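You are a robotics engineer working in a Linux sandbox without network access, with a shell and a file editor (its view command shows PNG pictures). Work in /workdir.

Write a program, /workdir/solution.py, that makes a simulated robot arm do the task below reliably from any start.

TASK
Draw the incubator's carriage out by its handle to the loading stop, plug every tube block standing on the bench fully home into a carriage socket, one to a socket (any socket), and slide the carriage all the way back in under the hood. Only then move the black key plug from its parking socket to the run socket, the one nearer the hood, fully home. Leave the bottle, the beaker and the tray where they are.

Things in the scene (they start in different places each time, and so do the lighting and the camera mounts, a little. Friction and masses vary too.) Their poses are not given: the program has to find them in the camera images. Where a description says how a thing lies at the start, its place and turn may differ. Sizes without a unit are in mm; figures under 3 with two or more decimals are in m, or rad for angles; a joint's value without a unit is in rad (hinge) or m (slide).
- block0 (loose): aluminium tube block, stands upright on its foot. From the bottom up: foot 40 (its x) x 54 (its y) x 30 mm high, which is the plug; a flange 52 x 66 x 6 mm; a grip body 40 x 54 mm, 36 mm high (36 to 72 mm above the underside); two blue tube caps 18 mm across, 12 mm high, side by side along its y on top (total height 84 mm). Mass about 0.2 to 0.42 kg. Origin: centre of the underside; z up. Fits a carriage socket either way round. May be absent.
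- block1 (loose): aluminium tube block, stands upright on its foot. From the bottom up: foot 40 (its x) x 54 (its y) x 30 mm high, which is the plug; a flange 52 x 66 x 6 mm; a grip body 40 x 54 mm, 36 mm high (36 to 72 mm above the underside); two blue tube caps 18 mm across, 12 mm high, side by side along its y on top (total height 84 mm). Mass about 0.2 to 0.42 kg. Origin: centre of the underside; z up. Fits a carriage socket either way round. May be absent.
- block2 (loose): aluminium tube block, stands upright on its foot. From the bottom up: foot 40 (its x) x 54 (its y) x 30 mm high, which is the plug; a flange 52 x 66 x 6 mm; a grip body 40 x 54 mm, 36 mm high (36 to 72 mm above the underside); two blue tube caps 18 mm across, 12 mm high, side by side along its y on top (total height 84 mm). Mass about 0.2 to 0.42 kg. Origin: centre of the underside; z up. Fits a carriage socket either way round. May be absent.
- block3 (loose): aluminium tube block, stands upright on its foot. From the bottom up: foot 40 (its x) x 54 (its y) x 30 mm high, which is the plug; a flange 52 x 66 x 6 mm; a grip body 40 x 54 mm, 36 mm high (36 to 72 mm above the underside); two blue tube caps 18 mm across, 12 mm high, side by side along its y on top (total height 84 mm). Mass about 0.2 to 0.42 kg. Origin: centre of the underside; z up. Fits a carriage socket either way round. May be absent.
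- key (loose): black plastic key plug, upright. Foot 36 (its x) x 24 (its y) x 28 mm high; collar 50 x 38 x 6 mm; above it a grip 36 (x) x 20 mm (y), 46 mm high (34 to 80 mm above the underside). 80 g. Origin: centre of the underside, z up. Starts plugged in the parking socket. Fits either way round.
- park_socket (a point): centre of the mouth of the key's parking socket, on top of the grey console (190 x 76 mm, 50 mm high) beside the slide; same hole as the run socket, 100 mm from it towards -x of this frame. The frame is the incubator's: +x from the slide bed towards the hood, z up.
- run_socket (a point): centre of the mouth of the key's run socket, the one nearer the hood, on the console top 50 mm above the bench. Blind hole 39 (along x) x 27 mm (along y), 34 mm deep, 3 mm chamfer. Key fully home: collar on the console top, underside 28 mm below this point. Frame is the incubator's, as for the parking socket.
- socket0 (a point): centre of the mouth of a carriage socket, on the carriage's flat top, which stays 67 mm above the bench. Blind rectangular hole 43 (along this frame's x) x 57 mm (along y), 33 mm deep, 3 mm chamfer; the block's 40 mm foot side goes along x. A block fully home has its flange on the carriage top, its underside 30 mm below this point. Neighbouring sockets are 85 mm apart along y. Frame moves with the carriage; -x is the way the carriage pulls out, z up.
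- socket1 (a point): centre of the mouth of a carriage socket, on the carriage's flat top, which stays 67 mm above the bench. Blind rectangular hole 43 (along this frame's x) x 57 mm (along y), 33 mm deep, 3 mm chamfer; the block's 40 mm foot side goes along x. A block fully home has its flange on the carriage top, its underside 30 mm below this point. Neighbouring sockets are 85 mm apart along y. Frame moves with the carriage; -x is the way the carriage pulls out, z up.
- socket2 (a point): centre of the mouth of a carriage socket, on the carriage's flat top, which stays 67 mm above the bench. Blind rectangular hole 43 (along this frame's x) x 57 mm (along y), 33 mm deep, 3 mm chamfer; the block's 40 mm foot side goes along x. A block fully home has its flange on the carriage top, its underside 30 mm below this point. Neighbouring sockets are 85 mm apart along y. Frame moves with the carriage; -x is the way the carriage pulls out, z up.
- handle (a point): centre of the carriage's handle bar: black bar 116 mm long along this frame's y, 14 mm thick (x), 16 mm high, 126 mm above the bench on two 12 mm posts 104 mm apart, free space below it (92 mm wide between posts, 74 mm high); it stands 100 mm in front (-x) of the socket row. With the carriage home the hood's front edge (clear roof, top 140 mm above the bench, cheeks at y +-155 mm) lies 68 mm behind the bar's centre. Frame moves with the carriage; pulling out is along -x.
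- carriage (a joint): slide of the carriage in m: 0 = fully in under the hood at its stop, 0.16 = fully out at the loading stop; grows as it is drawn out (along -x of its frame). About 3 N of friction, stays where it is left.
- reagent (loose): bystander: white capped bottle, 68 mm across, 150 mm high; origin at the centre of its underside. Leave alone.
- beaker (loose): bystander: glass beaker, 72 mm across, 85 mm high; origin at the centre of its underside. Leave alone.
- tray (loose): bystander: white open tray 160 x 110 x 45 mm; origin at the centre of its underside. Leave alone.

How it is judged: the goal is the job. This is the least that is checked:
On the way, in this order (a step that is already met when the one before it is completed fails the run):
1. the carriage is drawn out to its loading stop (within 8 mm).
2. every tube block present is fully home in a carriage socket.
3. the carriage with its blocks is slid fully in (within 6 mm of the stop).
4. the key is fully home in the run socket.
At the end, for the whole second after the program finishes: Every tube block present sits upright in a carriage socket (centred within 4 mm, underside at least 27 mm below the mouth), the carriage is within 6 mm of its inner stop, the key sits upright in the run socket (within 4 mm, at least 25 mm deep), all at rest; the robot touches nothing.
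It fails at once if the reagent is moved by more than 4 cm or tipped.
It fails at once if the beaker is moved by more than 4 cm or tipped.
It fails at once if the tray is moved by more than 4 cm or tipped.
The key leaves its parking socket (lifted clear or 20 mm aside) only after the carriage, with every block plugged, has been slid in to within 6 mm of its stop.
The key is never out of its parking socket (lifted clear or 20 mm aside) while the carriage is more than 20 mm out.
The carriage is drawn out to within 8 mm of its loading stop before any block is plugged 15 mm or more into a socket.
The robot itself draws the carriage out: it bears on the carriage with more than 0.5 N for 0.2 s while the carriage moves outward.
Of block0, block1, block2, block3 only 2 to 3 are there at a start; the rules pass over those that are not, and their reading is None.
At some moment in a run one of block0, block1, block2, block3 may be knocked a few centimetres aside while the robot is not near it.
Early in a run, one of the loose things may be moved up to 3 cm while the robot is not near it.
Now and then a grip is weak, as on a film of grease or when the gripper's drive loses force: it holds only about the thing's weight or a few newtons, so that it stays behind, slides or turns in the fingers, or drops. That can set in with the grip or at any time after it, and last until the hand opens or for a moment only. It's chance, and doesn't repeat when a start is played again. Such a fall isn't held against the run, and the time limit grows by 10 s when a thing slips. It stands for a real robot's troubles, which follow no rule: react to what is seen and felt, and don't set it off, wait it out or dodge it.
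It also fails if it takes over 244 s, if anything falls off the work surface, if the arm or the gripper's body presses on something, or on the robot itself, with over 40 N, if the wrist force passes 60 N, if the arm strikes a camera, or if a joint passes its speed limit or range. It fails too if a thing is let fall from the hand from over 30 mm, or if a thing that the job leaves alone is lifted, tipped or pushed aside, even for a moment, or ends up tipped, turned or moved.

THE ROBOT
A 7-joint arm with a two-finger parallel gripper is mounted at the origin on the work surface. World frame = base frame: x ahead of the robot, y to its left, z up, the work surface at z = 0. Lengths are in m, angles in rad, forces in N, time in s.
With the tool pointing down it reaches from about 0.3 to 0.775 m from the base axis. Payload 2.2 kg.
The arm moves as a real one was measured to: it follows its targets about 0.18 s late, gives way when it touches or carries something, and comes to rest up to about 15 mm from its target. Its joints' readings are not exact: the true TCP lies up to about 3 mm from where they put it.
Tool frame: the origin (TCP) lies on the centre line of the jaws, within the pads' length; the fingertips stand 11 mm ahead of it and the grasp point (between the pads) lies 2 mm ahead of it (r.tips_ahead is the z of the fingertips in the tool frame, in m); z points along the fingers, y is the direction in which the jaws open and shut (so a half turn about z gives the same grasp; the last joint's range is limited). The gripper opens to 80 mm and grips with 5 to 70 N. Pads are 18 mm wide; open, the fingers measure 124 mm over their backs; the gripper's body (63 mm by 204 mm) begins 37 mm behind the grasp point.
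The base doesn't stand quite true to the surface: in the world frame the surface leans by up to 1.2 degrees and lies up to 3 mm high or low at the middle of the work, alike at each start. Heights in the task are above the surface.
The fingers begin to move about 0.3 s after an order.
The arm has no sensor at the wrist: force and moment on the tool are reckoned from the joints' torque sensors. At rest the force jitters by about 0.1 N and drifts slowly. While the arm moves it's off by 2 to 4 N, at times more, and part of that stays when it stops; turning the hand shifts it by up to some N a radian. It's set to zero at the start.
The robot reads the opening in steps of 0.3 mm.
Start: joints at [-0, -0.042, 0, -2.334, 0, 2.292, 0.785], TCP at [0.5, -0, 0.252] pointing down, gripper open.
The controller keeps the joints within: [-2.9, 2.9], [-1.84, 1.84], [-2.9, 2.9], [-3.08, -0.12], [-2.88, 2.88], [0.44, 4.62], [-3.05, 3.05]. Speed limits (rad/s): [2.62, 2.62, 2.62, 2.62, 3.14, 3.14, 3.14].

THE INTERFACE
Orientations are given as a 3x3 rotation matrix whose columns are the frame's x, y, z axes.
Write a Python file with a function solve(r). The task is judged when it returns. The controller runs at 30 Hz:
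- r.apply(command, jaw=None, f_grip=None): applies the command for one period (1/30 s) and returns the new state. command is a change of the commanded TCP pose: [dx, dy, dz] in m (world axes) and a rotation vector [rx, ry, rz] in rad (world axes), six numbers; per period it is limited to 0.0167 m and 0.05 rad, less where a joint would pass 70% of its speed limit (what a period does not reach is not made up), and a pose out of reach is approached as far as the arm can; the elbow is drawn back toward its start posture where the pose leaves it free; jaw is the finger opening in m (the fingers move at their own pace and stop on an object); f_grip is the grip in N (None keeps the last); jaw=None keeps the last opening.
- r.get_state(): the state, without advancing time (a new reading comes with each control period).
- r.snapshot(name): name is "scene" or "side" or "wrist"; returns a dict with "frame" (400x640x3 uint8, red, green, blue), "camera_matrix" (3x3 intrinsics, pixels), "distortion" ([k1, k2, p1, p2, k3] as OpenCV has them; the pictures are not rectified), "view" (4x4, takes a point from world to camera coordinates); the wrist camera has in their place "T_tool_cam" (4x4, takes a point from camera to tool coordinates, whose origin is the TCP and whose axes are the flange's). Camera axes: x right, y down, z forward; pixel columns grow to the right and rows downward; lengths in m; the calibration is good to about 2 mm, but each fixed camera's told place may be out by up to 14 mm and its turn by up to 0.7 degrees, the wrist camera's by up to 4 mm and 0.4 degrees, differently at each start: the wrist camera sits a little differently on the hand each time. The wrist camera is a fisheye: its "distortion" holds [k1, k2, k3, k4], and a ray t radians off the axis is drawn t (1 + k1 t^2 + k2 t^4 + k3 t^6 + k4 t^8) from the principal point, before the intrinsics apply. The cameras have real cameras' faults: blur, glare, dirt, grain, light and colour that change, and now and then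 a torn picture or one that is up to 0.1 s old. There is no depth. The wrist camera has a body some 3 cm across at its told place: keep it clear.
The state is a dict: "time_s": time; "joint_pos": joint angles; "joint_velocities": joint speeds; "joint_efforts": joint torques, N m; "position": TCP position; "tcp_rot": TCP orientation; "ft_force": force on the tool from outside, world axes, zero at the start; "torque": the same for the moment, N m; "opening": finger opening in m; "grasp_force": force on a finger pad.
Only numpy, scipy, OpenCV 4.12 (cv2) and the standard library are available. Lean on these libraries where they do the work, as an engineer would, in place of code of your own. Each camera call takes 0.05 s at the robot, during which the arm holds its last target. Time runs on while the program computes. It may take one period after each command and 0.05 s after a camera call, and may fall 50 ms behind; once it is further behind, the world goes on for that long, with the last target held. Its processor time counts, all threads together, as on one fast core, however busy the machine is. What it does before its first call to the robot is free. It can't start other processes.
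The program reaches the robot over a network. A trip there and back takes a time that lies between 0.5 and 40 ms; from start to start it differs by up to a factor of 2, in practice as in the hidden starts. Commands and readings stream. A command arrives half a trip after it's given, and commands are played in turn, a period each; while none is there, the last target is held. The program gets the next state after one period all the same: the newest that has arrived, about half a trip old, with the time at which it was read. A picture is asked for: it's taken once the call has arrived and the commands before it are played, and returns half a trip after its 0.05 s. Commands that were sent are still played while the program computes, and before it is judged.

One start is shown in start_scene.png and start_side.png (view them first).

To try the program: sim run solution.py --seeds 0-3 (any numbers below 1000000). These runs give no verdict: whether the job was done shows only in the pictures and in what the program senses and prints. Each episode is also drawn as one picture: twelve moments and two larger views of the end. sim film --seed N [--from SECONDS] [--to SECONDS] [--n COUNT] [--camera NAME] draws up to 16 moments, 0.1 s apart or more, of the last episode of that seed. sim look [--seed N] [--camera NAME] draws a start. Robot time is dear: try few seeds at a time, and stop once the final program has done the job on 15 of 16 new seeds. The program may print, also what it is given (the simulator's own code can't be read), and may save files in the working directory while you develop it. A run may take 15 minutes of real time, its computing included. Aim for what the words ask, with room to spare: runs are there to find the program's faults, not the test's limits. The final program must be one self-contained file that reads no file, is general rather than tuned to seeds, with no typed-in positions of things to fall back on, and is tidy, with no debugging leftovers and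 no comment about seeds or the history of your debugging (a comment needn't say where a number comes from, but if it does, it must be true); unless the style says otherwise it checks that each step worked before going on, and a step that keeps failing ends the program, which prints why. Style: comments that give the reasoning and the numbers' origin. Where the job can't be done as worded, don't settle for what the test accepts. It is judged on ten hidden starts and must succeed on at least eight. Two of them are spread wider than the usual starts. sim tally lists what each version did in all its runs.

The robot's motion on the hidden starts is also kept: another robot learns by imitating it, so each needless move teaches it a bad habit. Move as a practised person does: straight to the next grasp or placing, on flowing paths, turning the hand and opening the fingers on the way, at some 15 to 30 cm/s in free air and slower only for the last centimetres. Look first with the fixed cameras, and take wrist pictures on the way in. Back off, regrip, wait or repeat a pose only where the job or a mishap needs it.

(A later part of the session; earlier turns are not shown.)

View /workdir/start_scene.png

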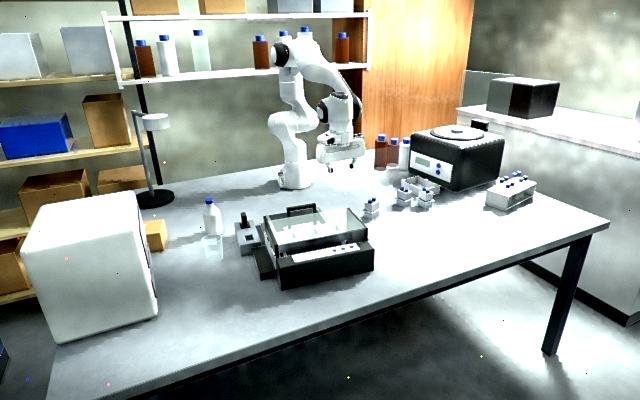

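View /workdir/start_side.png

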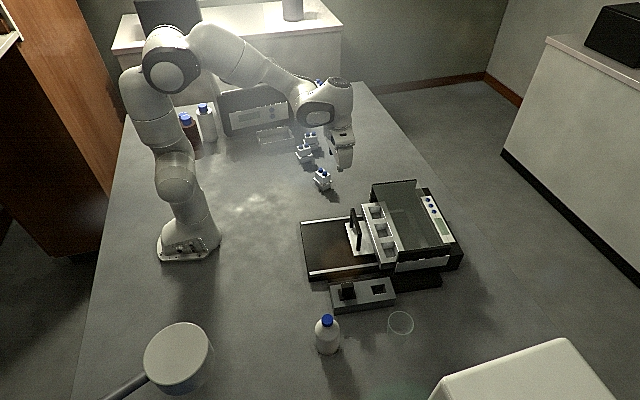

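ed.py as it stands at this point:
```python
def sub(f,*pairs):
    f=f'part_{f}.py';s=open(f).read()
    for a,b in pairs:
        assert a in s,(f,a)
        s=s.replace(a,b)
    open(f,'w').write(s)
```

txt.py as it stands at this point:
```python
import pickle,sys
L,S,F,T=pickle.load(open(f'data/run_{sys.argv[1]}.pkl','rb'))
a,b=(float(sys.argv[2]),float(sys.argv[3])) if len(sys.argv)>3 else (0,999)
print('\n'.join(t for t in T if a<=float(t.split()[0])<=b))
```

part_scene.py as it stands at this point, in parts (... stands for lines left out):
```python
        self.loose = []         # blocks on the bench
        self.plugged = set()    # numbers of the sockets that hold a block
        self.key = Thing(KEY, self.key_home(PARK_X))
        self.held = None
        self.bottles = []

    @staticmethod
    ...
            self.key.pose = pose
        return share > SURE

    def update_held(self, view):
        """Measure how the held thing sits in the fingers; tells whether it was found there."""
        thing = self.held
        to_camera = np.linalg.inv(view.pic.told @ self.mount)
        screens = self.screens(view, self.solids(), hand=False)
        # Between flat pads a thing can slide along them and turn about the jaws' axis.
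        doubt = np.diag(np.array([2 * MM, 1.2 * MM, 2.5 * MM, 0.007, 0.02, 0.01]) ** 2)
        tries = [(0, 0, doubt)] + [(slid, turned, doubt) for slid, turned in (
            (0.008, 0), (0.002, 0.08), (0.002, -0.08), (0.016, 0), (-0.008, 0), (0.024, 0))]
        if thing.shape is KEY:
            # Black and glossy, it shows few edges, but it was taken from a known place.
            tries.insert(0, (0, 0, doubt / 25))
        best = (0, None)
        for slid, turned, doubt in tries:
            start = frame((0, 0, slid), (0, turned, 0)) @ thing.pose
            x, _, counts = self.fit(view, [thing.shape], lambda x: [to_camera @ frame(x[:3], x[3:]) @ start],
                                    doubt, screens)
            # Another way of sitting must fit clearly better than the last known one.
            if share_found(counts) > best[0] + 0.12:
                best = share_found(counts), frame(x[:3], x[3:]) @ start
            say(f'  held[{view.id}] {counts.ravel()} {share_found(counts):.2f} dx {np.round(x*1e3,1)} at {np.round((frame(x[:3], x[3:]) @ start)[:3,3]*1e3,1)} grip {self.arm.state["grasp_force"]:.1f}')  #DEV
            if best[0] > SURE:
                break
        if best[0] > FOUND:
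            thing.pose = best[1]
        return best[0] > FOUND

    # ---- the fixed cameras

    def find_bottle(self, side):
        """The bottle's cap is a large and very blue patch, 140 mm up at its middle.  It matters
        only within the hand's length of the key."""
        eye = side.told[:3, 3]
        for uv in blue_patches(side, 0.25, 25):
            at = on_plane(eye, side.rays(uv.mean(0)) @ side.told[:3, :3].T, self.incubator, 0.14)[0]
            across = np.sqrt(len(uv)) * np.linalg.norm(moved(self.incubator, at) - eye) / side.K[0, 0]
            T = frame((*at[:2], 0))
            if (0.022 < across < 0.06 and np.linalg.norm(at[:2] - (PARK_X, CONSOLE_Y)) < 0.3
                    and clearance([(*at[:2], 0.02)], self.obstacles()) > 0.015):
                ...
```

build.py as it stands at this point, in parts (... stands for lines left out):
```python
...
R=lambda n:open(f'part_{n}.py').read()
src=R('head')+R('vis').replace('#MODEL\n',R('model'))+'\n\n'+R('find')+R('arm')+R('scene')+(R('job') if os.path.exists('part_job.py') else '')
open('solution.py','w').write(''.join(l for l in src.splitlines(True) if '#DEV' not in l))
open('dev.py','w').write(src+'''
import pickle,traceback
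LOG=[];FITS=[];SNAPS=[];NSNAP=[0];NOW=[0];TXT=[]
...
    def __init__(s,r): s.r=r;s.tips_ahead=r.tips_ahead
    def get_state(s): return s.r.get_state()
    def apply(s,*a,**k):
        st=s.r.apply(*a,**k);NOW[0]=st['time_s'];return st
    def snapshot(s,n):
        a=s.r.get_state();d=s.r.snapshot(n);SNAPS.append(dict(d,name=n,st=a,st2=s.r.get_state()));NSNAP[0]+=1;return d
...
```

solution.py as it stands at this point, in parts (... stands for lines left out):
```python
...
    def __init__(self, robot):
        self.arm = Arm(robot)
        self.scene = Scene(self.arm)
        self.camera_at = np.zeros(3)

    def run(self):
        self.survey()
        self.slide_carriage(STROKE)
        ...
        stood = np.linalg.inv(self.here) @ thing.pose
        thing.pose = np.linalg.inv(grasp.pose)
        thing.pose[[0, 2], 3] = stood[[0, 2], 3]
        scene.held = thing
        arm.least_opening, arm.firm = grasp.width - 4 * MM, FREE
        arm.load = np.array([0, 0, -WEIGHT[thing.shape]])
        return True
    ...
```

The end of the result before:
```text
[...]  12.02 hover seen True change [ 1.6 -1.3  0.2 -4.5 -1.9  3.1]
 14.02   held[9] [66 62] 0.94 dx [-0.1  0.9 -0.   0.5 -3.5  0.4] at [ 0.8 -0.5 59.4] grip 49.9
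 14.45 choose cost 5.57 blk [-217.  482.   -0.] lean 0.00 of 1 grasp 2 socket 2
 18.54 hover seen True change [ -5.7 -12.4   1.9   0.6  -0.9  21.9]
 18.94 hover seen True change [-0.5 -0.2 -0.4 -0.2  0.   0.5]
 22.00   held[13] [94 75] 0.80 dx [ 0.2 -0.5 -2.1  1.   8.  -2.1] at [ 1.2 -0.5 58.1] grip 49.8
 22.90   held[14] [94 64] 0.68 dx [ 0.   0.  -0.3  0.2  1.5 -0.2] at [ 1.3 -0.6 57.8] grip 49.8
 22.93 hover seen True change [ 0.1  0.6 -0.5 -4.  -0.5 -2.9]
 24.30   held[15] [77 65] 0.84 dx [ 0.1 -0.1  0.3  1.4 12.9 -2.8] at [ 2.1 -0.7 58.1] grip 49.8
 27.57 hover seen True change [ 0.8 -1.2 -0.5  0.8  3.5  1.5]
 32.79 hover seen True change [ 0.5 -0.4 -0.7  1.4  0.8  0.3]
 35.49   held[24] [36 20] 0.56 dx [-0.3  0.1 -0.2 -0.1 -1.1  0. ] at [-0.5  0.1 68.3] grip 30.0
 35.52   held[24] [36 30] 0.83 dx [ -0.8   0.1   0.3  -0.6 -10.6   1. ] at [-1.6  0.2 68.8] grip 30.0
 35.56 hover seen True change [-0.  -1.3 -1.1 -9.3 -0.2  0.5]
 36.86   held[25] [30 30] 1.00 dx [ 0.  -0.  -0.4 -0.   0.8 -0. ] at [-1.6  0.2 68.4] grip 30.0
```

```bash
cd /workdir; export OPENBLAS_NUM_THREADS=1; python3 - <<'P'
from ed import sub
s=open('part_scene.py').read()
a=s.index("    def update_held");b=s.index("    # ---- the fixed cameras")
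s=s[:a]+'''    def update_held(self, view):
        """Measure how the held thing sits in the fingers; tells whether it was found there.

        Each fit starts afresh from how it was gripped: its distance from the camera is weakly
        seen, and would wander if one fit were built on another.
        """
        thing = self.held
        to_camera = np.linalg.inv(view.pic.told @ self.mount)
        screens = self.screens(view, self.solids(), hand=False)
        # Between flat pads a thing can slide along them and turn about the jaws' axis.
        doubt = np.diag(np.array([2 * MM, 1.2 * MM, 2 * MM, 0.007, 0.015, 0.01]) ** 2)
        tries = [(0, 0, doubt)] + [(slid, turned, doubt) for slid, turned in (
            (0.008, 0), (0.016, 0), (0.024, 0), (-0.008, 0), (0.002, 0.1), (0.002, -0.1))]
        if thing.shape is KEY:
            # Black and glossy, it shows few edges, but it was taken from a known place.
            tries.insert(0, (0, 0, doubt / 25))
        best, pose, shifted_in_hand = 0, None, False
        for slid, turned, doubt in tries:
            start = frame((0, 0, slid), (0, turned, 0)) @ self.gripped
            x, _, counts = self.fit(view, [thing.shape], lambda x: [to_camera @ frame(x[:3], x[3:]) @ start],
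                                    doubt, screens)
            fitted = frame(x[:3], x[3:]) @ start
            away = np.abs(between(self.gripped, fitted))
            elsewhere = away[:3].max() > 5 * MM or away[4] > 0.05
            # Another way of sitting must fit clearly better than the known one.
            if share_found(counts) > best + 0.12 and (elsewhere or not slid or best < FOUND):
                best, pose, shifted_in_hand = share_found(counts), fitted, elsewhere
            say(f'  held[{view.id}] {counts.ravel()} {share_found(counts):.2f} dx {np.round(x*1e3,1)} at {np.round(fitted[:3,3]*1e3,1)} grip {self.arm.state["grasp_force"]:.1f}')  #DEV
            if best > (SURE if view.sharp else FOUND):
                break
        if best > FOUND:
            thing.pose = pose
            if shifted_in_hand:
                self.gripped = pose
        return best > FOUND

'''+s[b:]
open('part_scene.py','w').write(s)
sub('scene',("        self.held = None\n","        self.held, self.gripped = None, None  # the thing in the hand, and its pose there when taken\n"))
sub('job',("        scene.held = thing\n","        scene.held, scene.gripped = thing, thing.pose\n"),
 ("        self.camera_at = np.zeros(3)\n","        self.camera_at = np.zeros(3)\n        JOB.append(self)  #DEV\n"))
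s=open('build.py').read()
s=s.replace("import os","import os,sys").replace("open('dev.py','w').write(src+'''","open(sys.argv[1] if len(sys.argv)>1 else 'dev.py','w').write(src+'\\nINJ='+(sys.argv[2] if len(sys.argv)>2 else '[]')+'''")
s=s.replace("LOG=[];","JOB=[];LOG=[];").replace("""        st=s.r.apply(*a,**k);""","""        j=JOB[0];h=j.scene.held
        if h is None: s.t0=None
        elif getattr(s,'t0',None) is None: s.t0=NOW[0]
        if INJ and h is not None and (h.shape is KEY)==(INJ[0][0]=='key') and NOW[0]-s.t0>=INJ[0][1]:
            s.n=INJ[0][2];s.w=j.arm.state['opening']+INJ[0][3]*1e-3;say(f'INJECT {INJ.pop(0)} at {np.round((j.here@h.pose)[:3,3]*1e3)}')
        if getattr(s,'n',0)>0: s.n-=1;k['jaw']=s.w
        st=s.r.apply(*a,**k);""")
open('build.py','w').write(s)
P
cat > inj.sh <<'E'
#!/bin/bash
# inj.sh seed "spec"
cd /workdir; python3 build.py inj.py "$2" && sim run inj.py --seeds $1 > o$1.txt; k=$(grep -o 'KEY [0-9]*' o$1.txt | cut -d' ' -f2); mv data/r_$k.pkl data/run_$1.pkl; grep -v -e 'KEY ' -e printed: o$1.txt
E
chmod +x inj.sh; ./inj.sh 4 "[('block',0.0,20,2),('key',0.0,20,2)]"; python3 txt.py 4 | grep -v -e '  inc' | cut -c1-170
```

```text
seed 4: ran (66.09 s, 6.85 s of it while the program computed)
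  peaks (forces smoothed over 0.04 s; joint_speed as a share of its limit): {'wrist_N': 18.8, 'joint_speed': 0.69}
    10.8 the block slipped
    64.8 stopped: a block is lost
seed 4 drawn, picture: /workdir/pics/film_46_4.png
1 run
  0.00   stand[1] at [-200.  315.    0.] [134 103] 0.77 dx [ -2.7  -3.7  -0.2   0.3   0.1 -47.   -0.1] v 0
  0.00   stand[1] at [-185.  481.    0.] [116  94] 0.81 dx [-0.2 -0.5  0.1 32.4 -3.8 49.5 -0. ] v 0
  0.00   stand[1] at [-187.  481.    0.] [120  91] 0.76 dx [  0.5   0.3   0.2 -34.   26.7 -29.5   0. ] v 0
  0.53 travel top 0 rise -88 across [  77. -117.    3.  -22.   -5. 1453.] up 0.75 wait 0.00 span 2.13 sink 1.20 down 1.06
  2.89 hover seen True change [-1.5  1.7 -0.9 -4.1  1.7  1.7]
  3.96 closed 14.0 force 30.1 err [-0.5 -0.5  0.2  0.9  0.6  2.5]
  5.22 slid 108.8 of 107.9 felt True behind 4.4 open 14.0
  5.66 choose cost 3.19 blk [-201.  320.   -0.] lean 0.00 of 2 grasp 2 socket 0
  5.66 travel top 34 rise -14 across [  97.  312.   -7.    2.    8. -698.] up 0.75 wait 0.10 span 1.98 sink 1.20 down 0.99
  7.36   stand[5] at [-204.  344.   -0.] [116  72] 0.62 dx [ 0.3 -0.7  0.1  0.3  0.1 32.8  3. ] v 246
  8.12   stand[6] at [-204.  344.    0.] [145 122] 0.84 dx [10.3  3.5  1.6 -0.2  0.6 -0.7 10.4] v 23
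  8.12 hover seen True change [-5.  -9.6  1.8  0.6 -0.  -0.7]
  8.53   stand[7] at [-208.  334.    0.] [137 117] 0.85 dx [-0.2 -0.3  1.2 -0.1 -0.   3.9  2.2] v 15
  8.53 hover seen True change [-0.   0.4 -0.4 -0.5  0.4  3.9]
  9.69 closed 53.8 force 50.0 err [ 0.6 -0.5  0.2 -3.9 -2.2 -1. ]
  9.69 travel top 90 rise 89 across [  -2. -422.   10.   -0.   -0. -889.] up 0.75 wait 0.10 span 2.55 sink 1.50 down 1.28
  9.69 INJECT ('block', 0.0, 20, 2) at [-207.  333.    1.]
 10.79 PRINT the block slipped
 11.66 travel top 39 rise 39 across [-31.  59.  -2.  -0.  -0.   2.] up 0.75 wait 0.00 span 0.80 sink 0.15 down 0.75
 12.66   stand[8] at [-193.  341.   -0.] [113 105] 0.93 dx [-0.6 -1.2 -1.1  0.3 -0.1 27.1  0.1] v 0
 12.66 choose cost 3.16 blk [-194.  342.   -1.] lean 0.00 of 2 grasp 2 socket 0
 12.66 travel top 0 rise -76 across [ 48. 124.  -3.  -3.  -1. 462.] up 0.75 wait 0.00 span 0.81 sink 0.20 down 0.75
 13.80   stand[9] at [-194.  342.    0.] [127 105] 0.83 dx [ 0.2  0.6  0.2  0.3  0.7  5.8 -0.9] v 8
 13.80 hover seen True change [ 0.2 -0.6  1.3  0.5 -0.6  5.8]
 14.93 closed 53.8 force 50.0 err [-0.   0.5  0.2 -2.6 -0.8  4.3]
 14.93 travel top 91 rise 90 across [ -18. -428.   11.   -0.    1. -980.] up 0.75 wait 0.10 span 2.59 sink 1.50 down 1.30
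 16.97   held[10] [91 63] 0.69 dx [ 0.2  0.4 -1.5  0.2  4.4  0.6] at [ 0.2  0.4 58.7] grip 50.0
 17.93   held[11] [91 72] 0.79 dx [-0.1  0.3 -1.5  0.3  8.1 -0.3] at [ 0.2  0.3 58.7] grip 50.0
 17.97 hover seen True change [-2.   0.4 -2.4  2.1  5.7 -1.3]
 19.37 lowered short -0.5 off [-0.   0.1 -0.5  8.8 -1.3 -3. ] force [ 1.1  1.4 -1.6] err [-0.2 -0.3  3.6  8.6 -2.4 -3. ]
 19.37   held[12] [63 60] 0.95 dx [-0.1  0.  -1.6 -0.1 -1.  -1.6] at [-0.4  0.  58.6] grip 50.0
 19.37 seen short -0.5 off [-1.2 -0.7 -0.5  5.3  9.4 -0.6]
 19.80 choose cost 3.31 blk [-185.  482.    0.] lean 0.03 of 1 grasp 2 socket 2
 19.80 travel top 53 rise 19 across [  44.  568.  -13.  -38.    5. -122.] up 0.75 wait 0.30 span 3.45 sink 2.15 down 1.72
 22.70   stand[13] at [-181.  488.    0.] [131  95] 0.73 dx [  0.7  -2.   -0.3   0.2   0.1 -96.6  -4.6] v 234
 23.87   stand[14] at [-182.  490.    0.] [129 114] 0.88 dx [-0.7  2.7  1.9 -0.1  1.4 -3.5 16.9] v 27
 23.87 hover seen True change [-0.1 -2.7  2.3 -0.1 -1.4 -3.5]
 25.03 closed 53.8 force 50.0 err [-0.   0.2 -0.2  1.   1.  -2.9]
 25.03 travel top 89 rise 88 across [ -27. -402.    9.    0.    1.  139.] up 0.75 wait 0.15 span 2.44 sink 1.50 down 1.22
 27.03   held[15] [90 66] 0.73 dx [-0.9  0.2 -2.3  0.7  8.2 -1.5] at [-0.3  0.1 57.5] grip 50.0
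 27.97   held[16] [90 72] 0.80 dx [-1.   0.1 -2.3  1.6  6.9 -1.1] at [-0.5  0.  57.6] grip 50.0
 28.00 hover seen True change [ 1.6 -0.6 -0.2 -0.2 -1.5  0.6]
 29.90 rim short 30.4 off [ 1.9  0.1 30.4  2.4 -5.4 -3.6] force [-0.4  1.   4.1]
 29.90 travel top 23 rise 23 across [-2.  0. -0. -2.  6.  4.] up 0.75 wait 0.00 span 0.80 sink 0.15 down 0.75
 31.00   held[17] [91 74] 0.81 dx [-1.   0.1 -2.2  1.7  7.3 -1.2] at [-0.4  0.  57.6] grip 50.0
 31.03 hover seen True change [-0.3 -0.1  0.5  0.1  0.5 -0.4]
 32.37 lowered short 0.6 off [ 0.6 -0.   0.6 -0.9  2.3  4.1] force [ 0.2  3.1 -4.6] err [ 0.7  0.   4.6 -0.7  2.3  4.1]
 32.37   held[18] [73 62] 0.85 dx [-1.2  0.2 -2.3  0.4 -3.  -1.4] at [-1.3  0.2 57.5] grip 50.0
 32.37 seen short -0.6 off [-1.  -1.  -0.6 -3.5 12.4  4.7]
 32.80 spot [-294. -148.    0.] across 21
 32.80 spot [-275. -148.    0.] across 28
 32.80 travel top 96 rise 96 across [-197. -210.    3.    3.  -10.    1.] up 0.75 wait 0.25 span 1.74 sink 1.25 down 0.87
 35.03   stand[22] at [-175.  -86.   76.] [32 21] 0.66 dx [ -0.2   0.1  -0.3  14.4 -11.9   5.7   0.9] v 13
 35.03   stand[22] at [-172.  -83.   65.] [31 21] 0.68 dx [ 0.3  0.1 -0.2  6.9 -7.3 28.2 -0.8] v 13
 35.03   stand[22] at [-177.  -80.   84.] [35 22] 0.63 dx [-0.1  0.2 -1.1  3.3 17.6  9.7  0.2] v 13
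 35.03   stand[22] at [-173.  -78.   69.] [62 49] 0.79 dx [ 0.1  0.5  0.3  9.9  4.7  9.2 -2.1] v 13
 35.03   stand[22] at [-179. -102.   91.] [34 23] 0.68 dx [ 0.7 -0.1 -1.4 23.  -6.8 23.  -1.2] v 13
 35.03   stand[22] at [-170.  -79.   58.] [60 49] 0.82 dx [ -0.3  -1.    0.6  13.5   0.7 -19.2   2.8] v 13
 35.03   stand[22] at [-181.  -84.  106.] [40 23] 0.57 dx [ 0.3 -0.2 -1.1 -0.8 -5.1 -8.1 -0.2] v 13
 35.03   stand[22] at [-257. -153.   47.] [82 37] 0.45 dx [ -0.8   3.2   0.5 -46.5  -8.3 -37.3  -5.6] v 13
 35.03   stand[22] at [-302.  -93.   32.] [25 12] 0.40 dx [-0.1  0.  -0.4  7.6  3.1 -0.1 -0.4] v 13
 35.03   stand[22] at [-178. -114.   76.] [34 28] 0.82 dx [  1.   -0.3  -0.5   9.5  42.7 -52.7  -3.1] v 13
 35.03   stand[22] at [-180. -110.   91.] [24 12] 0.40 dx [ -0.7  -0.    1.4  27.1   6.6 -34.1   1.7] v 13
 35.03   stand[22] at [-173.  -85.   99.] [41 27] 0.66 dx [  0.1  -0.5   4.6  23.5  54.8 -15.3  -2. ] v 13
 35.03   stand[22] at [-246. -150.   21.] [67 39] 0.58 dx [-0.1  0.4 -0.5  3.3 18.3 -9.5 -1.6] v 13
 35.03   stand[22] at [-241.  -82.   26.] [121  55] 0.45 dx [  0.5  -0.5   0.2 -15.3 -60.4  -1.8   2.7] v 13
 35.03   stand[22] at [-245. -144.   58.] [90 61] 0.68 dx [-0.1 -0.4 -0.1  7.5 14.9  8.3  0.6] v 13
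 35.03   stand[22] at [-204.  -90.   69.] [42 26] 0.62 dx [ 0.   0.7 -0.4 10.8  4.5  9.5 -2.1] v 13
 35.03   stand[22] at [-201.  -77.   58.] [36 24] 0.67 dx [ 0.1  0.8  0.3 22.6  3.7 13.9 -2.8] v 13
 35.03   stand[22] at [-205.  -86.   76.] [41 28] 0.68 dx [  0.5  -0.2  -0.3  20.7 -21.5  -1.6  -1.6] v 13
 35.03   stand[22] at [-186. -100.  106.] [42 28] 0.67 dx [-0.1  0.1 -0.2  2.5 -7.2 13.1  0.4] v 13
 35.03   stand[22] at [-210.  -83.   65.] [41 27] 0.66 dx [  0.8  -0.1  -1.4   4.6 -13.7  31.8  -1.7] v 13
 35.03   stand[22] at [-185.  -82.   99.] [46 29] 0.63 dx [ 0.3  0.7 -0.   6.2 -7.1 12.2 -2.5] v 13
 35.03   stand[22] at [-208.  -92.   84.] [45 28] 0.62 dx [-0.1  0.1 -2.1  9.2 25.3  6.7  1.3] v 13
 35.03   stand[22] at [-179.  -70.   69.] [57 32] 0.56 dx [ 0.2  0.4 -1.  37.5 -9.4 15.4 -0.2] v 13
 35.03   stand[22] at [-254. -148.   47.] [77 45] 0.58 dx [  0.1   1.1   0.   -0.4  19.8 -18.6  -2.7] v 13
 35.03   stand[22] at [-177.  -51.   65.] [52 28] 0.54 dx [ -0.5   0.2  -1.1  -7.3 -19.3  -4.    2.6] v 13
 35.03   stand[22] at [-207. -102.   84.] [41 24] 0.59 dx [ -0.   -0.1   2.1 -22.1  14.1  -3.5  -0.7] v 13
 35.03   stand[22] at [-249. -153.   47.] [44 18] 0.41 dx [-0.   0.1  0.5  3.1 10.8  0.1  0.6] v 13
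 35.03   stand[22] at [-254. -154.   58.] [90 62] 0.69 dx [ 0.1  0.2 -1.2  9.6 62.3 -9.9 -2. ] v 13
 35.03 choose cost 18.30 blk [-254. -155.   57.] lean 1.46 of 1 grasp 0 socket 1
 35.03 stand up from [-254. -155.   57.] axis [ 1. 99. 11.] to [-414. -155.    0.]
 35.03 travel top 0 rise -72 across [   78.    44.    -0.  -673.    83. -1592.] up 0.75 wait 0.00 span 3.27 sink 1.85 down 1.64
 37.47   stand[23] at [-254. -155.   57.] [90 62] 0.69 dx [ -0.9   4.8   0.5  -7.6  -1.4 -11.3   8.4] v 22
 40.70   stand[24] at [-259. -155.   58.] [73 32] 0.44 dx [  1.2   1.1   7.6 -11.4  24.   -1.3  18. ] v 26
 40.70 hover seen False change [ 0. -0. -0.  0.  0.  0.]
 40.83   stand[25] at [-259. -155.   58.] [73 30] 0.41 dx [  1.3   1.2   6.9 -11.4  27.1  -4.1  10.5] v 17
 40.83 hover seen False change [ 0. -0. -0.  0.  0.  0.]
 40.97   stand[26] at [-259. -155.   58.] [73 33] 0.45 dx [  1.3   1.4   7.1 -11.7  28.7  -4.3   2.9] v 2
 40.97 hover seen False change [ 0. -0. -0.  0.  0.  0.]
 40.97 travel top 84 rise 84 across [  1.  14.  -0. 673. -70.  22.] up 0.75 wait 0.20 span 1.01 sink 0.60 down 0.75
 42.40   stand[27] at [-251. -156.   53.] [85 65] 0.76 dx [-0.   0.3  0.4  8.2 -0.2  2.3  0.5] v 6
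 42.40   stand[27] at [-202.  -89.   58.] [39 23] 0.59 dx [ 0.1  0.6 -0.7 13.9 -3.5  2.9  0.9] v 6
 42.40   stand[27] at [-204.  -95.   65.] [40 25] 0.62 dx [  0.7  -0.1  -0.1  -0.6 -14.   23.6   0.8] v 6
 42.40   stand[27] at [-253. -151.   27.] [65 39] 0.60 dx [ 0.2  0.1 -0.1  0.4  0.1 -7.4  0.1] v 6
 42.40   stand[27] at [-212.  -78.   69.] [43 29] 0.67 dx [-0.   0.  -1.3  7.4 24.3  0.2  0.6] v 6
 42.40   stand[27] at [-257. -154.   47.] [44 14] 0.32 dx [-0.  -0.5 -0.1  8.5 -8.8 10.9  0.4] v 6
 42.40   stand[27] at [-262. -155.   58.] [90 65] 0.72 dx [ 0.1  0.3 -0.8 -0.8  9.4 -5.7 -0. ] v 6
 42.40   stand[27] at [-250. -158.   64.] [85 60] 0.71 dx [ 0.   0.1  0.3  5.8 -1.2 -0.5  0.2] v 6
 42.40   stand[27] at [-261. -151.   21.] [67 35] 0.52 dx [-0.1  0.2  0.7  0.2 -7.2 -4.2 -0.3] v 6
 42.40   stand[27] at [-183.  -81.   84.] [87 60] 0.69 dx [-0.1  0.2 -5.7 11.5 32.9  8.1  2.8] v 6
 42.40   stand[27] at [-267. -156.   27.] [66 43] 0.65 dx [-0.4  0.1  0.  14.8 -0.3 12.8  0.4] v 6
 42.40   stand[27] at [-224. -146.   21.] [66 33] 0.50 dx [ 0.3  0.5  0.5 36.4 13.1 -4.4 -0.9] v 6
 42.40   stand[27] at [-244.   -5.   39.] [81 23] 0.28 dx [  0.4   0.   -1.2 -12.5 -13.5 -24.2  -0.1] v 6
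 42.40 choose cost 18.22 blk [-251. -156.   54.] lean 1.41 of 1 grasp 1 socket 1
 42.40 stand up from [-251. -156.   54.] axis [ 0. 99. 16.] to [-411. -156.    0.]
 42.40 travel top 0 rise -70 across [   7.  -17.    0. -620.   80.  -10.] up 0.75 wait 0.00 span 0.92 sink 0.30 down 0.75
 44.62   stand[28] at [-251. -156.   54.] [69 23] 0.33 dx [-0.8 -1.9  8.9 37.2  2.1  4.9 12.5] v 26
 44.62 hover seen False change [-0.  0. -0.  0. -0.  0.]
 44.73   stand[29] at [-251. -156.   54.] [69 23] 0.33 dx [-0.9 -1.9  8.6 36.4  2.5  6.  -9.7] v 20
 44.73 hover seen False change [-0.  0. -0.  0. -0.  0.]
 44.86   stand[30] at [-251. -156.   54.] [69 27] 0.39 dx [-2.3 -2.1  9.  39.6 -4.  11.3  7.4] v 8
 44.86 hover seen False change [-0.  0. -0.  0. -0.  0.]
 44.86 travel top 85 rise 85 across [  1.  14.  -0. 618. -80.  10.] up 0.75 wait 0.20 span 0.91 sink 0.50 down 0.75
 46.19   stand[31] at [-296.  -88.   58.] [42 28] 0.67 dx [  0.1  -0.4   0.7  -8.1 -12.4  -3.6   0.5] v 7
 46.19   stand[31] at [-300.  -70.   39.] [27 17] 0.57 dx [ -0.2  -0.1  -0.1  31.3 -16.5   1.4   0.3] v 7
 46.19   stand[31] at [-292.  -80.   69.] [41 27] 0.66 dx [-0.1  0.3 -0.1 -3.2  6.3  9.1 -0.5] v 7
 46.19   stand[31] at [-151.  -97.   76.] [46 35] 0.76 dx [ 0.2 -0.1 -0.1 -5.3 -7.   6.5  0.3] v 7
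 46.19   stand[31] at [-246. -158.   64.] [39 16] 0.41 dx [ 0.2 -0.1  0.8  6.4  4.6 -6.  -0.6] v 7
 46.19   stand[31] at [-292.  -97.   65.] [45 29] 0.64 dx [ 0.2  0.  -1.   4.  23.9  0.7 -0.4] v 7
 46.19   stand[31] at [-138.  -71.   91.] [82 47] 0.57 dx [ -0.4  -0.3  -0.2  30.4 -48.1   8.1  -1. ] v 7
 46.19   stand[31] at [-167.  -70.   69.] [35 26] 0.74 dx [-0.2 -0.3  4.8 19.7 34.8  5.4 -0.9] v 7
 46.19   stand[31] at [-288.  -94.   84.] [45 29] 0.64 dx [  0.1  -0.1  -1.  -10.   -7.8   2.9   0.1] v 7
 46.19   stand[31] at [-202. -138.   27.] [50 29] 0.58 dx [-0.2  0.  -0.3  3.3 -7.8 27.2  0. ] v 7
 46.19   stand[31] at [-242. -158.   58.] [44 22] 0.50 dx [ 0.2  0.2  1.1  3.4 10.  -8.  -0.9] v 7
 46.19   stand[31] at [-231. -144.   21.] [37 19] 0.51 dx [  0.    0.8  -0.4  -7.6   0.5 -17.7   0.2] v 7
 46.19   stand[31] at [-248. -161.   64.] [39 11] 0.28 dx [-0.   0.1  0.   3.4 -0.7 -0.2  0.2] v 7
 46.19   stand[31] at [-247. -156.   53.] [73 42] 0.58 dx [  0.2   0.1  -0.  -31.7   8.    5.3   0.1] v 7
 46.19 travel top 0 rise -0 across [ -39.  -30.    0.   -1.   -0. 1564.] up 0.75 wait 0.00 span 2.26 sink 1.25 down 1.13
 49.86   stand[32] at [-228.  -13.   99.] [114  69] 0.61 dx [-0.  -0.1 -0.5 10.9 46.4  9.2 -0. ] v 29
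 49.89   stand[32] at [-228.  -12.   84.] [127  58] 0.46 dx [-0.6 -0.3 -1.9  5.4  3.9 -9.1 -0.1] v 29
 49.92   stand[32] at [-228. -150.   58.] [65 41] 0.63 dx [ 0.  -0.4  0.4 -2.5  1.  -3.7 -0. ] v 29
 49.96   stand[32] at [-231.   -4.   58.] [93 47] 0.51 dx [ 0.1  0.5 -0.6 -3.9 34.6 14.9  0.2] v 29
 49.99   stand[32] at [-223.  -16.  106.] [116  58] 0.50 dx [  0.8  -0.2  -1.   -3.5 -12.5 -29.8   0.2] v 29
 50.02   stand[32] at [-221.  -13.   91.] [86 39] 0.45 dx [  0.   -0.1  -0.   33.5 -13.9  -7.4   0. ] v 29
 50.06   stand[32] at [-155. -119.  106.] [56 31] 0.55 dx [-0.3  0.1  0.2 -6.9 11.9  4.4 -0.1] v 29
 50.09   stand[32] at [-228. -149.   47.] [65 36] 0.55 dx [ -0.1  -0.    0.2 -23.3   8.3  21.7  -0.1] v 29
 50.12   stand[32] at [-216. -141.   39.] [39 21] 0.54 dx [-0.2  0.   1.4  7.5 -4.7 -4.5 -0.1] v 29
 50.12   stand[32] at [-186. -133.   76.] [58 30] 0.52 dx [  0.4  -0.2  -0.2  10.3  11.  -13.2   0. ] v 29
 50.16   stand[32] at [-228.  -10.   76.] [97 43] 0.44 dx [  2.6  -0.1  -1.1  -4.3 -43.8  43.4   1. ] v 29
 50.16   stand[32] at [-227.   -6.   69.] [87 42] 0.48 dx [ 0.2 -0.8 -0.5 -1.9 31.8  5.6 -0.3] v 29
 50.19   stand[32] at [-221. -151.   53.] [62 40] 0.65 dx [-0.1  0.1  1.6 26.5  9.9 -2.8 -0.1] v 29
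 50.23   stand[32] at [-248. -152.   58.] [78 21] 0.27 dx [ -0.3   0.1  -1.1 -61.4  -6.9   1.   -0.2] v 29
 50.23   stand[32] at [-231. -138.   58.] [45 20] 0.44 dx [ 0.2 -0.5 -2.2  1.9 23.3  3.7  0.1] v 29
 50.36   stand[32] at [-40. 101.  64.] [51 31] 0.61 dx [ 0.7 -0.  -0.4  2.6 -3.6 -1.7 -0.6] v 29
 50.39   stand[32] at [-38. 112.  64.] [31 21] 0.68 dx [-0.9 -0.2  0.4  4.7 -3.   2.8  0.9] v 29
 50.39   stand[32] at [-26. 117.  37.] [96 48] 0.50 dx [ -0.1  -0.2   0.9   7.3 -34.3  -1.8   0. ] v 29
 50.39   stand[32] at [-37. 118.  64.] [30 18] 0.60 dx [ 0.   0.2  0.6  1.5 -1.1 16.   0.1] v 29
 50.39   stand[32] at [-19. 129.  26.] [79 30] 0.38 dx [  0.5  -0.1  -0.3  -1.4  31.5 -23.2  -0.4] v 29
 50.39   stand[32] at [-19. 123.  26.] [95 51] 0.54 dx [-0.2 -0.2  0.   1.   3.6 -4.7  0.3] v 29
 50.39 travel top 0 rise -0 across [  30.  -39.    1.    0.    0. 1562.] up 0.75 wait 0.00 span 2.25 sink 1.25 down 1.13
 52.86   stand[33] at [-182.  -57.   76.] [72 50] 0.69 dx [  0.4   0.1  -6.6  27.9 -13.6 -21.5   2. ] v 1
 52.86   stand[33] at [-201.  -93.   39.] [29 21] 0.70 dx [  0.2  -0.1   2.6  25.  -27.1   0.9  -0.8] v 1
 52.86   stand[33] at [-257. -147.   58.] [44 13] 0.30 dx [ 0.  -0.1  0.1  1.6  0.2  3.3  0.1] v 1
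 52.86   stand[33] at [-209.  -71.   58.] [44 26] 0.59 dx [ -0.   -0.1  -0.2   1.4 -24.1  -5.4   0. ] v 1
 52.86   stand[33] at [-265. -151.   39.] [70 53] 0.76 dx [  1.2   0.    0.3  12.    1.1 -33.   -0.6] v 1
 52.86   stand[33] at [-212.  -66.   99.] [46 25] 0.54 dx [  0.2  -1.1   3.7 -14.2  10.4  -0.7  -0.5] v 1
 52.86   stand[33] at [-211.  -72.   91.] [47 19] 0.40 dx [ -0.2   0.   -0.1 -21.2   9.7  -1.6   0. ] v 1
 52.86   stand[33] at [-254. -145.   69.] [44 13] 0.30 dx [ 0.1  0.4  0.1 -0.5  3.9 -8.6 -0.2] v 1
 52.86   stand[33] at [-183.  -82.   84.] [90 64] 0.71 dx [ 0.1 -0.3 -6.3 22.9 39.8  2.5  2. ] v 1
 52.86   stand[33] at [-274.  -70.    0.] [86 35] 0.41 dx [-0.1  0.8  0.1 18.7 -7.6 -1.7  0.3] v 1
 52.86   stand[33] at [-265. -154.   39.] [51 25] 0.49 dx [  0.1   0.    1.3   7.1  10.8 -11.3   0.2] v 1
 52.86   stand[33] at [-273.   16.   32.] [41 13] 0.32 dx [ 0.2 -0.4 -0.1  3.3  3.9 14.8 -0.3] v 1
 52.86   stand[33] at [-248.  -79.   52.] [99 37] 0.37 dx [  0.4  -1.   -2.3  67.3  -3.5 -19.7   0.7] v 1
 52.86   stand[33] at [-266.  -88.    0.] [105  33] 0.31 dx [ -1.4   0.2   0.7 -22.3 -62.   -1.4  -0.7] v 1
 52.86 choose cost 7.42 blk [-177.  -82.   85.] lean 1.78 of 1 grasp 2 socket 1
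 52.86 stand up from [-177.  -82.   85.] axis [-98.   2. -21.] to [-337. -242.    0.]
 52.86 travel top 0 rise -64 across [   22.    68.    -1.  -134.  -985. -1572.] up 0.75 wait 0.00 span 3.70 sink 2.15 down 1.85
 55.54   stand[34] at [-177.  -82.   85.] [45 21] 0.47 dx [ 0.5 -2.4  0.8  9.9  2.2  5.7 -9.4] v 44
 57.64   stand[35] at [-177.  -82.   85.] [72 41] 0.57 dx [ 0.1 -1.1 -0.4  9.1 11.5  4.4 -2.3] v 11
 57.64 hover seen False change [0. 0. 0. 0. 0. 0.]
 57.74   stand[36] at [-177.  -82.   85.] [71 37] 0.52 dx [ 0.6 -1.4 -1.4 12.9 12.8  5.4 -3.1] v 7
 57.74 hover seen False change [0. 0. 0. 0. 0. 0.]
 57.84   stand[37] at [-177.  -82.   85.] [71 39] 0.55 dx [ 0.5 -1.2 -1.9 13.3 11.   4.1 -2.1] v 4
 57.84 hover seen False change [0. 0. 0. 0. 0. 0.]
 57.84 travel top 77 rise 77 across [-14.   1.  -0. 134. 986.  29.] up 0.75 wait 0.15 span 1.48 sink 1.00 down 0.75
 59.67 travel top 0 rise -0 across [  32.  -38.    1.   -0.    0. 1589.] up 0.75 wait 0.00 span 2.29 sink 1.25 down 1.15
 62.18   stand[39] at [ -2. 127.  32.] [18  8] 0.27 dx [ 0.1 -0.1  0.7 20.6 13.5  1.5  1.4] v 8
 62.18   stand[39] at [ -7. 136.  32.] [19 11] 0.37 dx [ -0.1   0.   -0.5 -22.8  -7.5   1.4  -0.9] v 8
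 62.18   stand[39] at [-11. 132.  21.] [19  9] 0.30 dx [ -0.7  -0.2  -0.9   9.9 -27.3  16.3  -2.5] v 8
 62.18   stand[39] at [-189.   29.   79.] [0 0] 0.00 dx [0. 0. 0. 0. 0. 0. 0.] v 8
 62.18   stand[39] at [-20. 141.  21.] [13  4] 0.13 dx [ 0.1 -0.6  0.5 35.8 -2.6 -5.6  2.5] v 8
 62.18   stand[39] at [-154.   39.   67.] [65 26] 0.40 dx [ -0.5  -0.3  -0.5  -6.3 -35.3 -14.8  -1.4] v 8
 62.18   stand[39] at [-13. 124.  27.] [21 11] 0.37 dx [-0.4 -0.1  0.5  4.5 -2.1  8.4  1.8] v 8
 62.18   stand[39] at [-194.   33.   88.] [19  6] 0.20 dx [-0.  -0.1  0.1 -4.2 -1.4 -0.9 -0.2] v 8
 62.18   stand[39] at [-190.   30.   88.] [40 10] 0.25 dx [-0.   0.2  0.3 14.2 -3.6  9.3  0.5] v 8
 62.18   stand[39] at [-166.   45.   67.] [46 24] 0.52 dx [ -1.4   0.4  -0.7  27.3 -42.2 -16.5   5. ] v 8
 62.18   stand[39] at [-97.  95.   0.] [27  9] 0.30 dx [  0.    0.2   0.1 -18.6   3.4  -0.    0.3] v 8
 62.18   stand[39] at [-11. 143.  32.] [15  5] 0.17 dx [-0.1 -0.4  0.1 31.8 -4.3 10.5  1.2] v 8
 62.18   stand[39] at [-166.   43.   67.] [52 21] 0.40 dx [ 0.5 -0.8  0.4 18.  25.1  3.5  0.9] v 8
 62.18   stand[39] at [-93.  89.   0.] [27  9] 0.30 dx [ 0.9  0.   0.8  0.3 64.1 -2.8  1. ] v 8
 62.18   stand[39] at [ -6. 123.  39.] [18  7] 0.23 dx [  0.2  -0.1   0.1   0.4   8.4 -13.6   0.2] v 8
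 62.18 travel top 1 rise 1 across [  39.   32.   -1.   -0.    6. 1577.] up 0.75 wait 0.00 span 2.28 sink 1.25 down 1.14
 64.78 PRINT stopped: a block is lost
```

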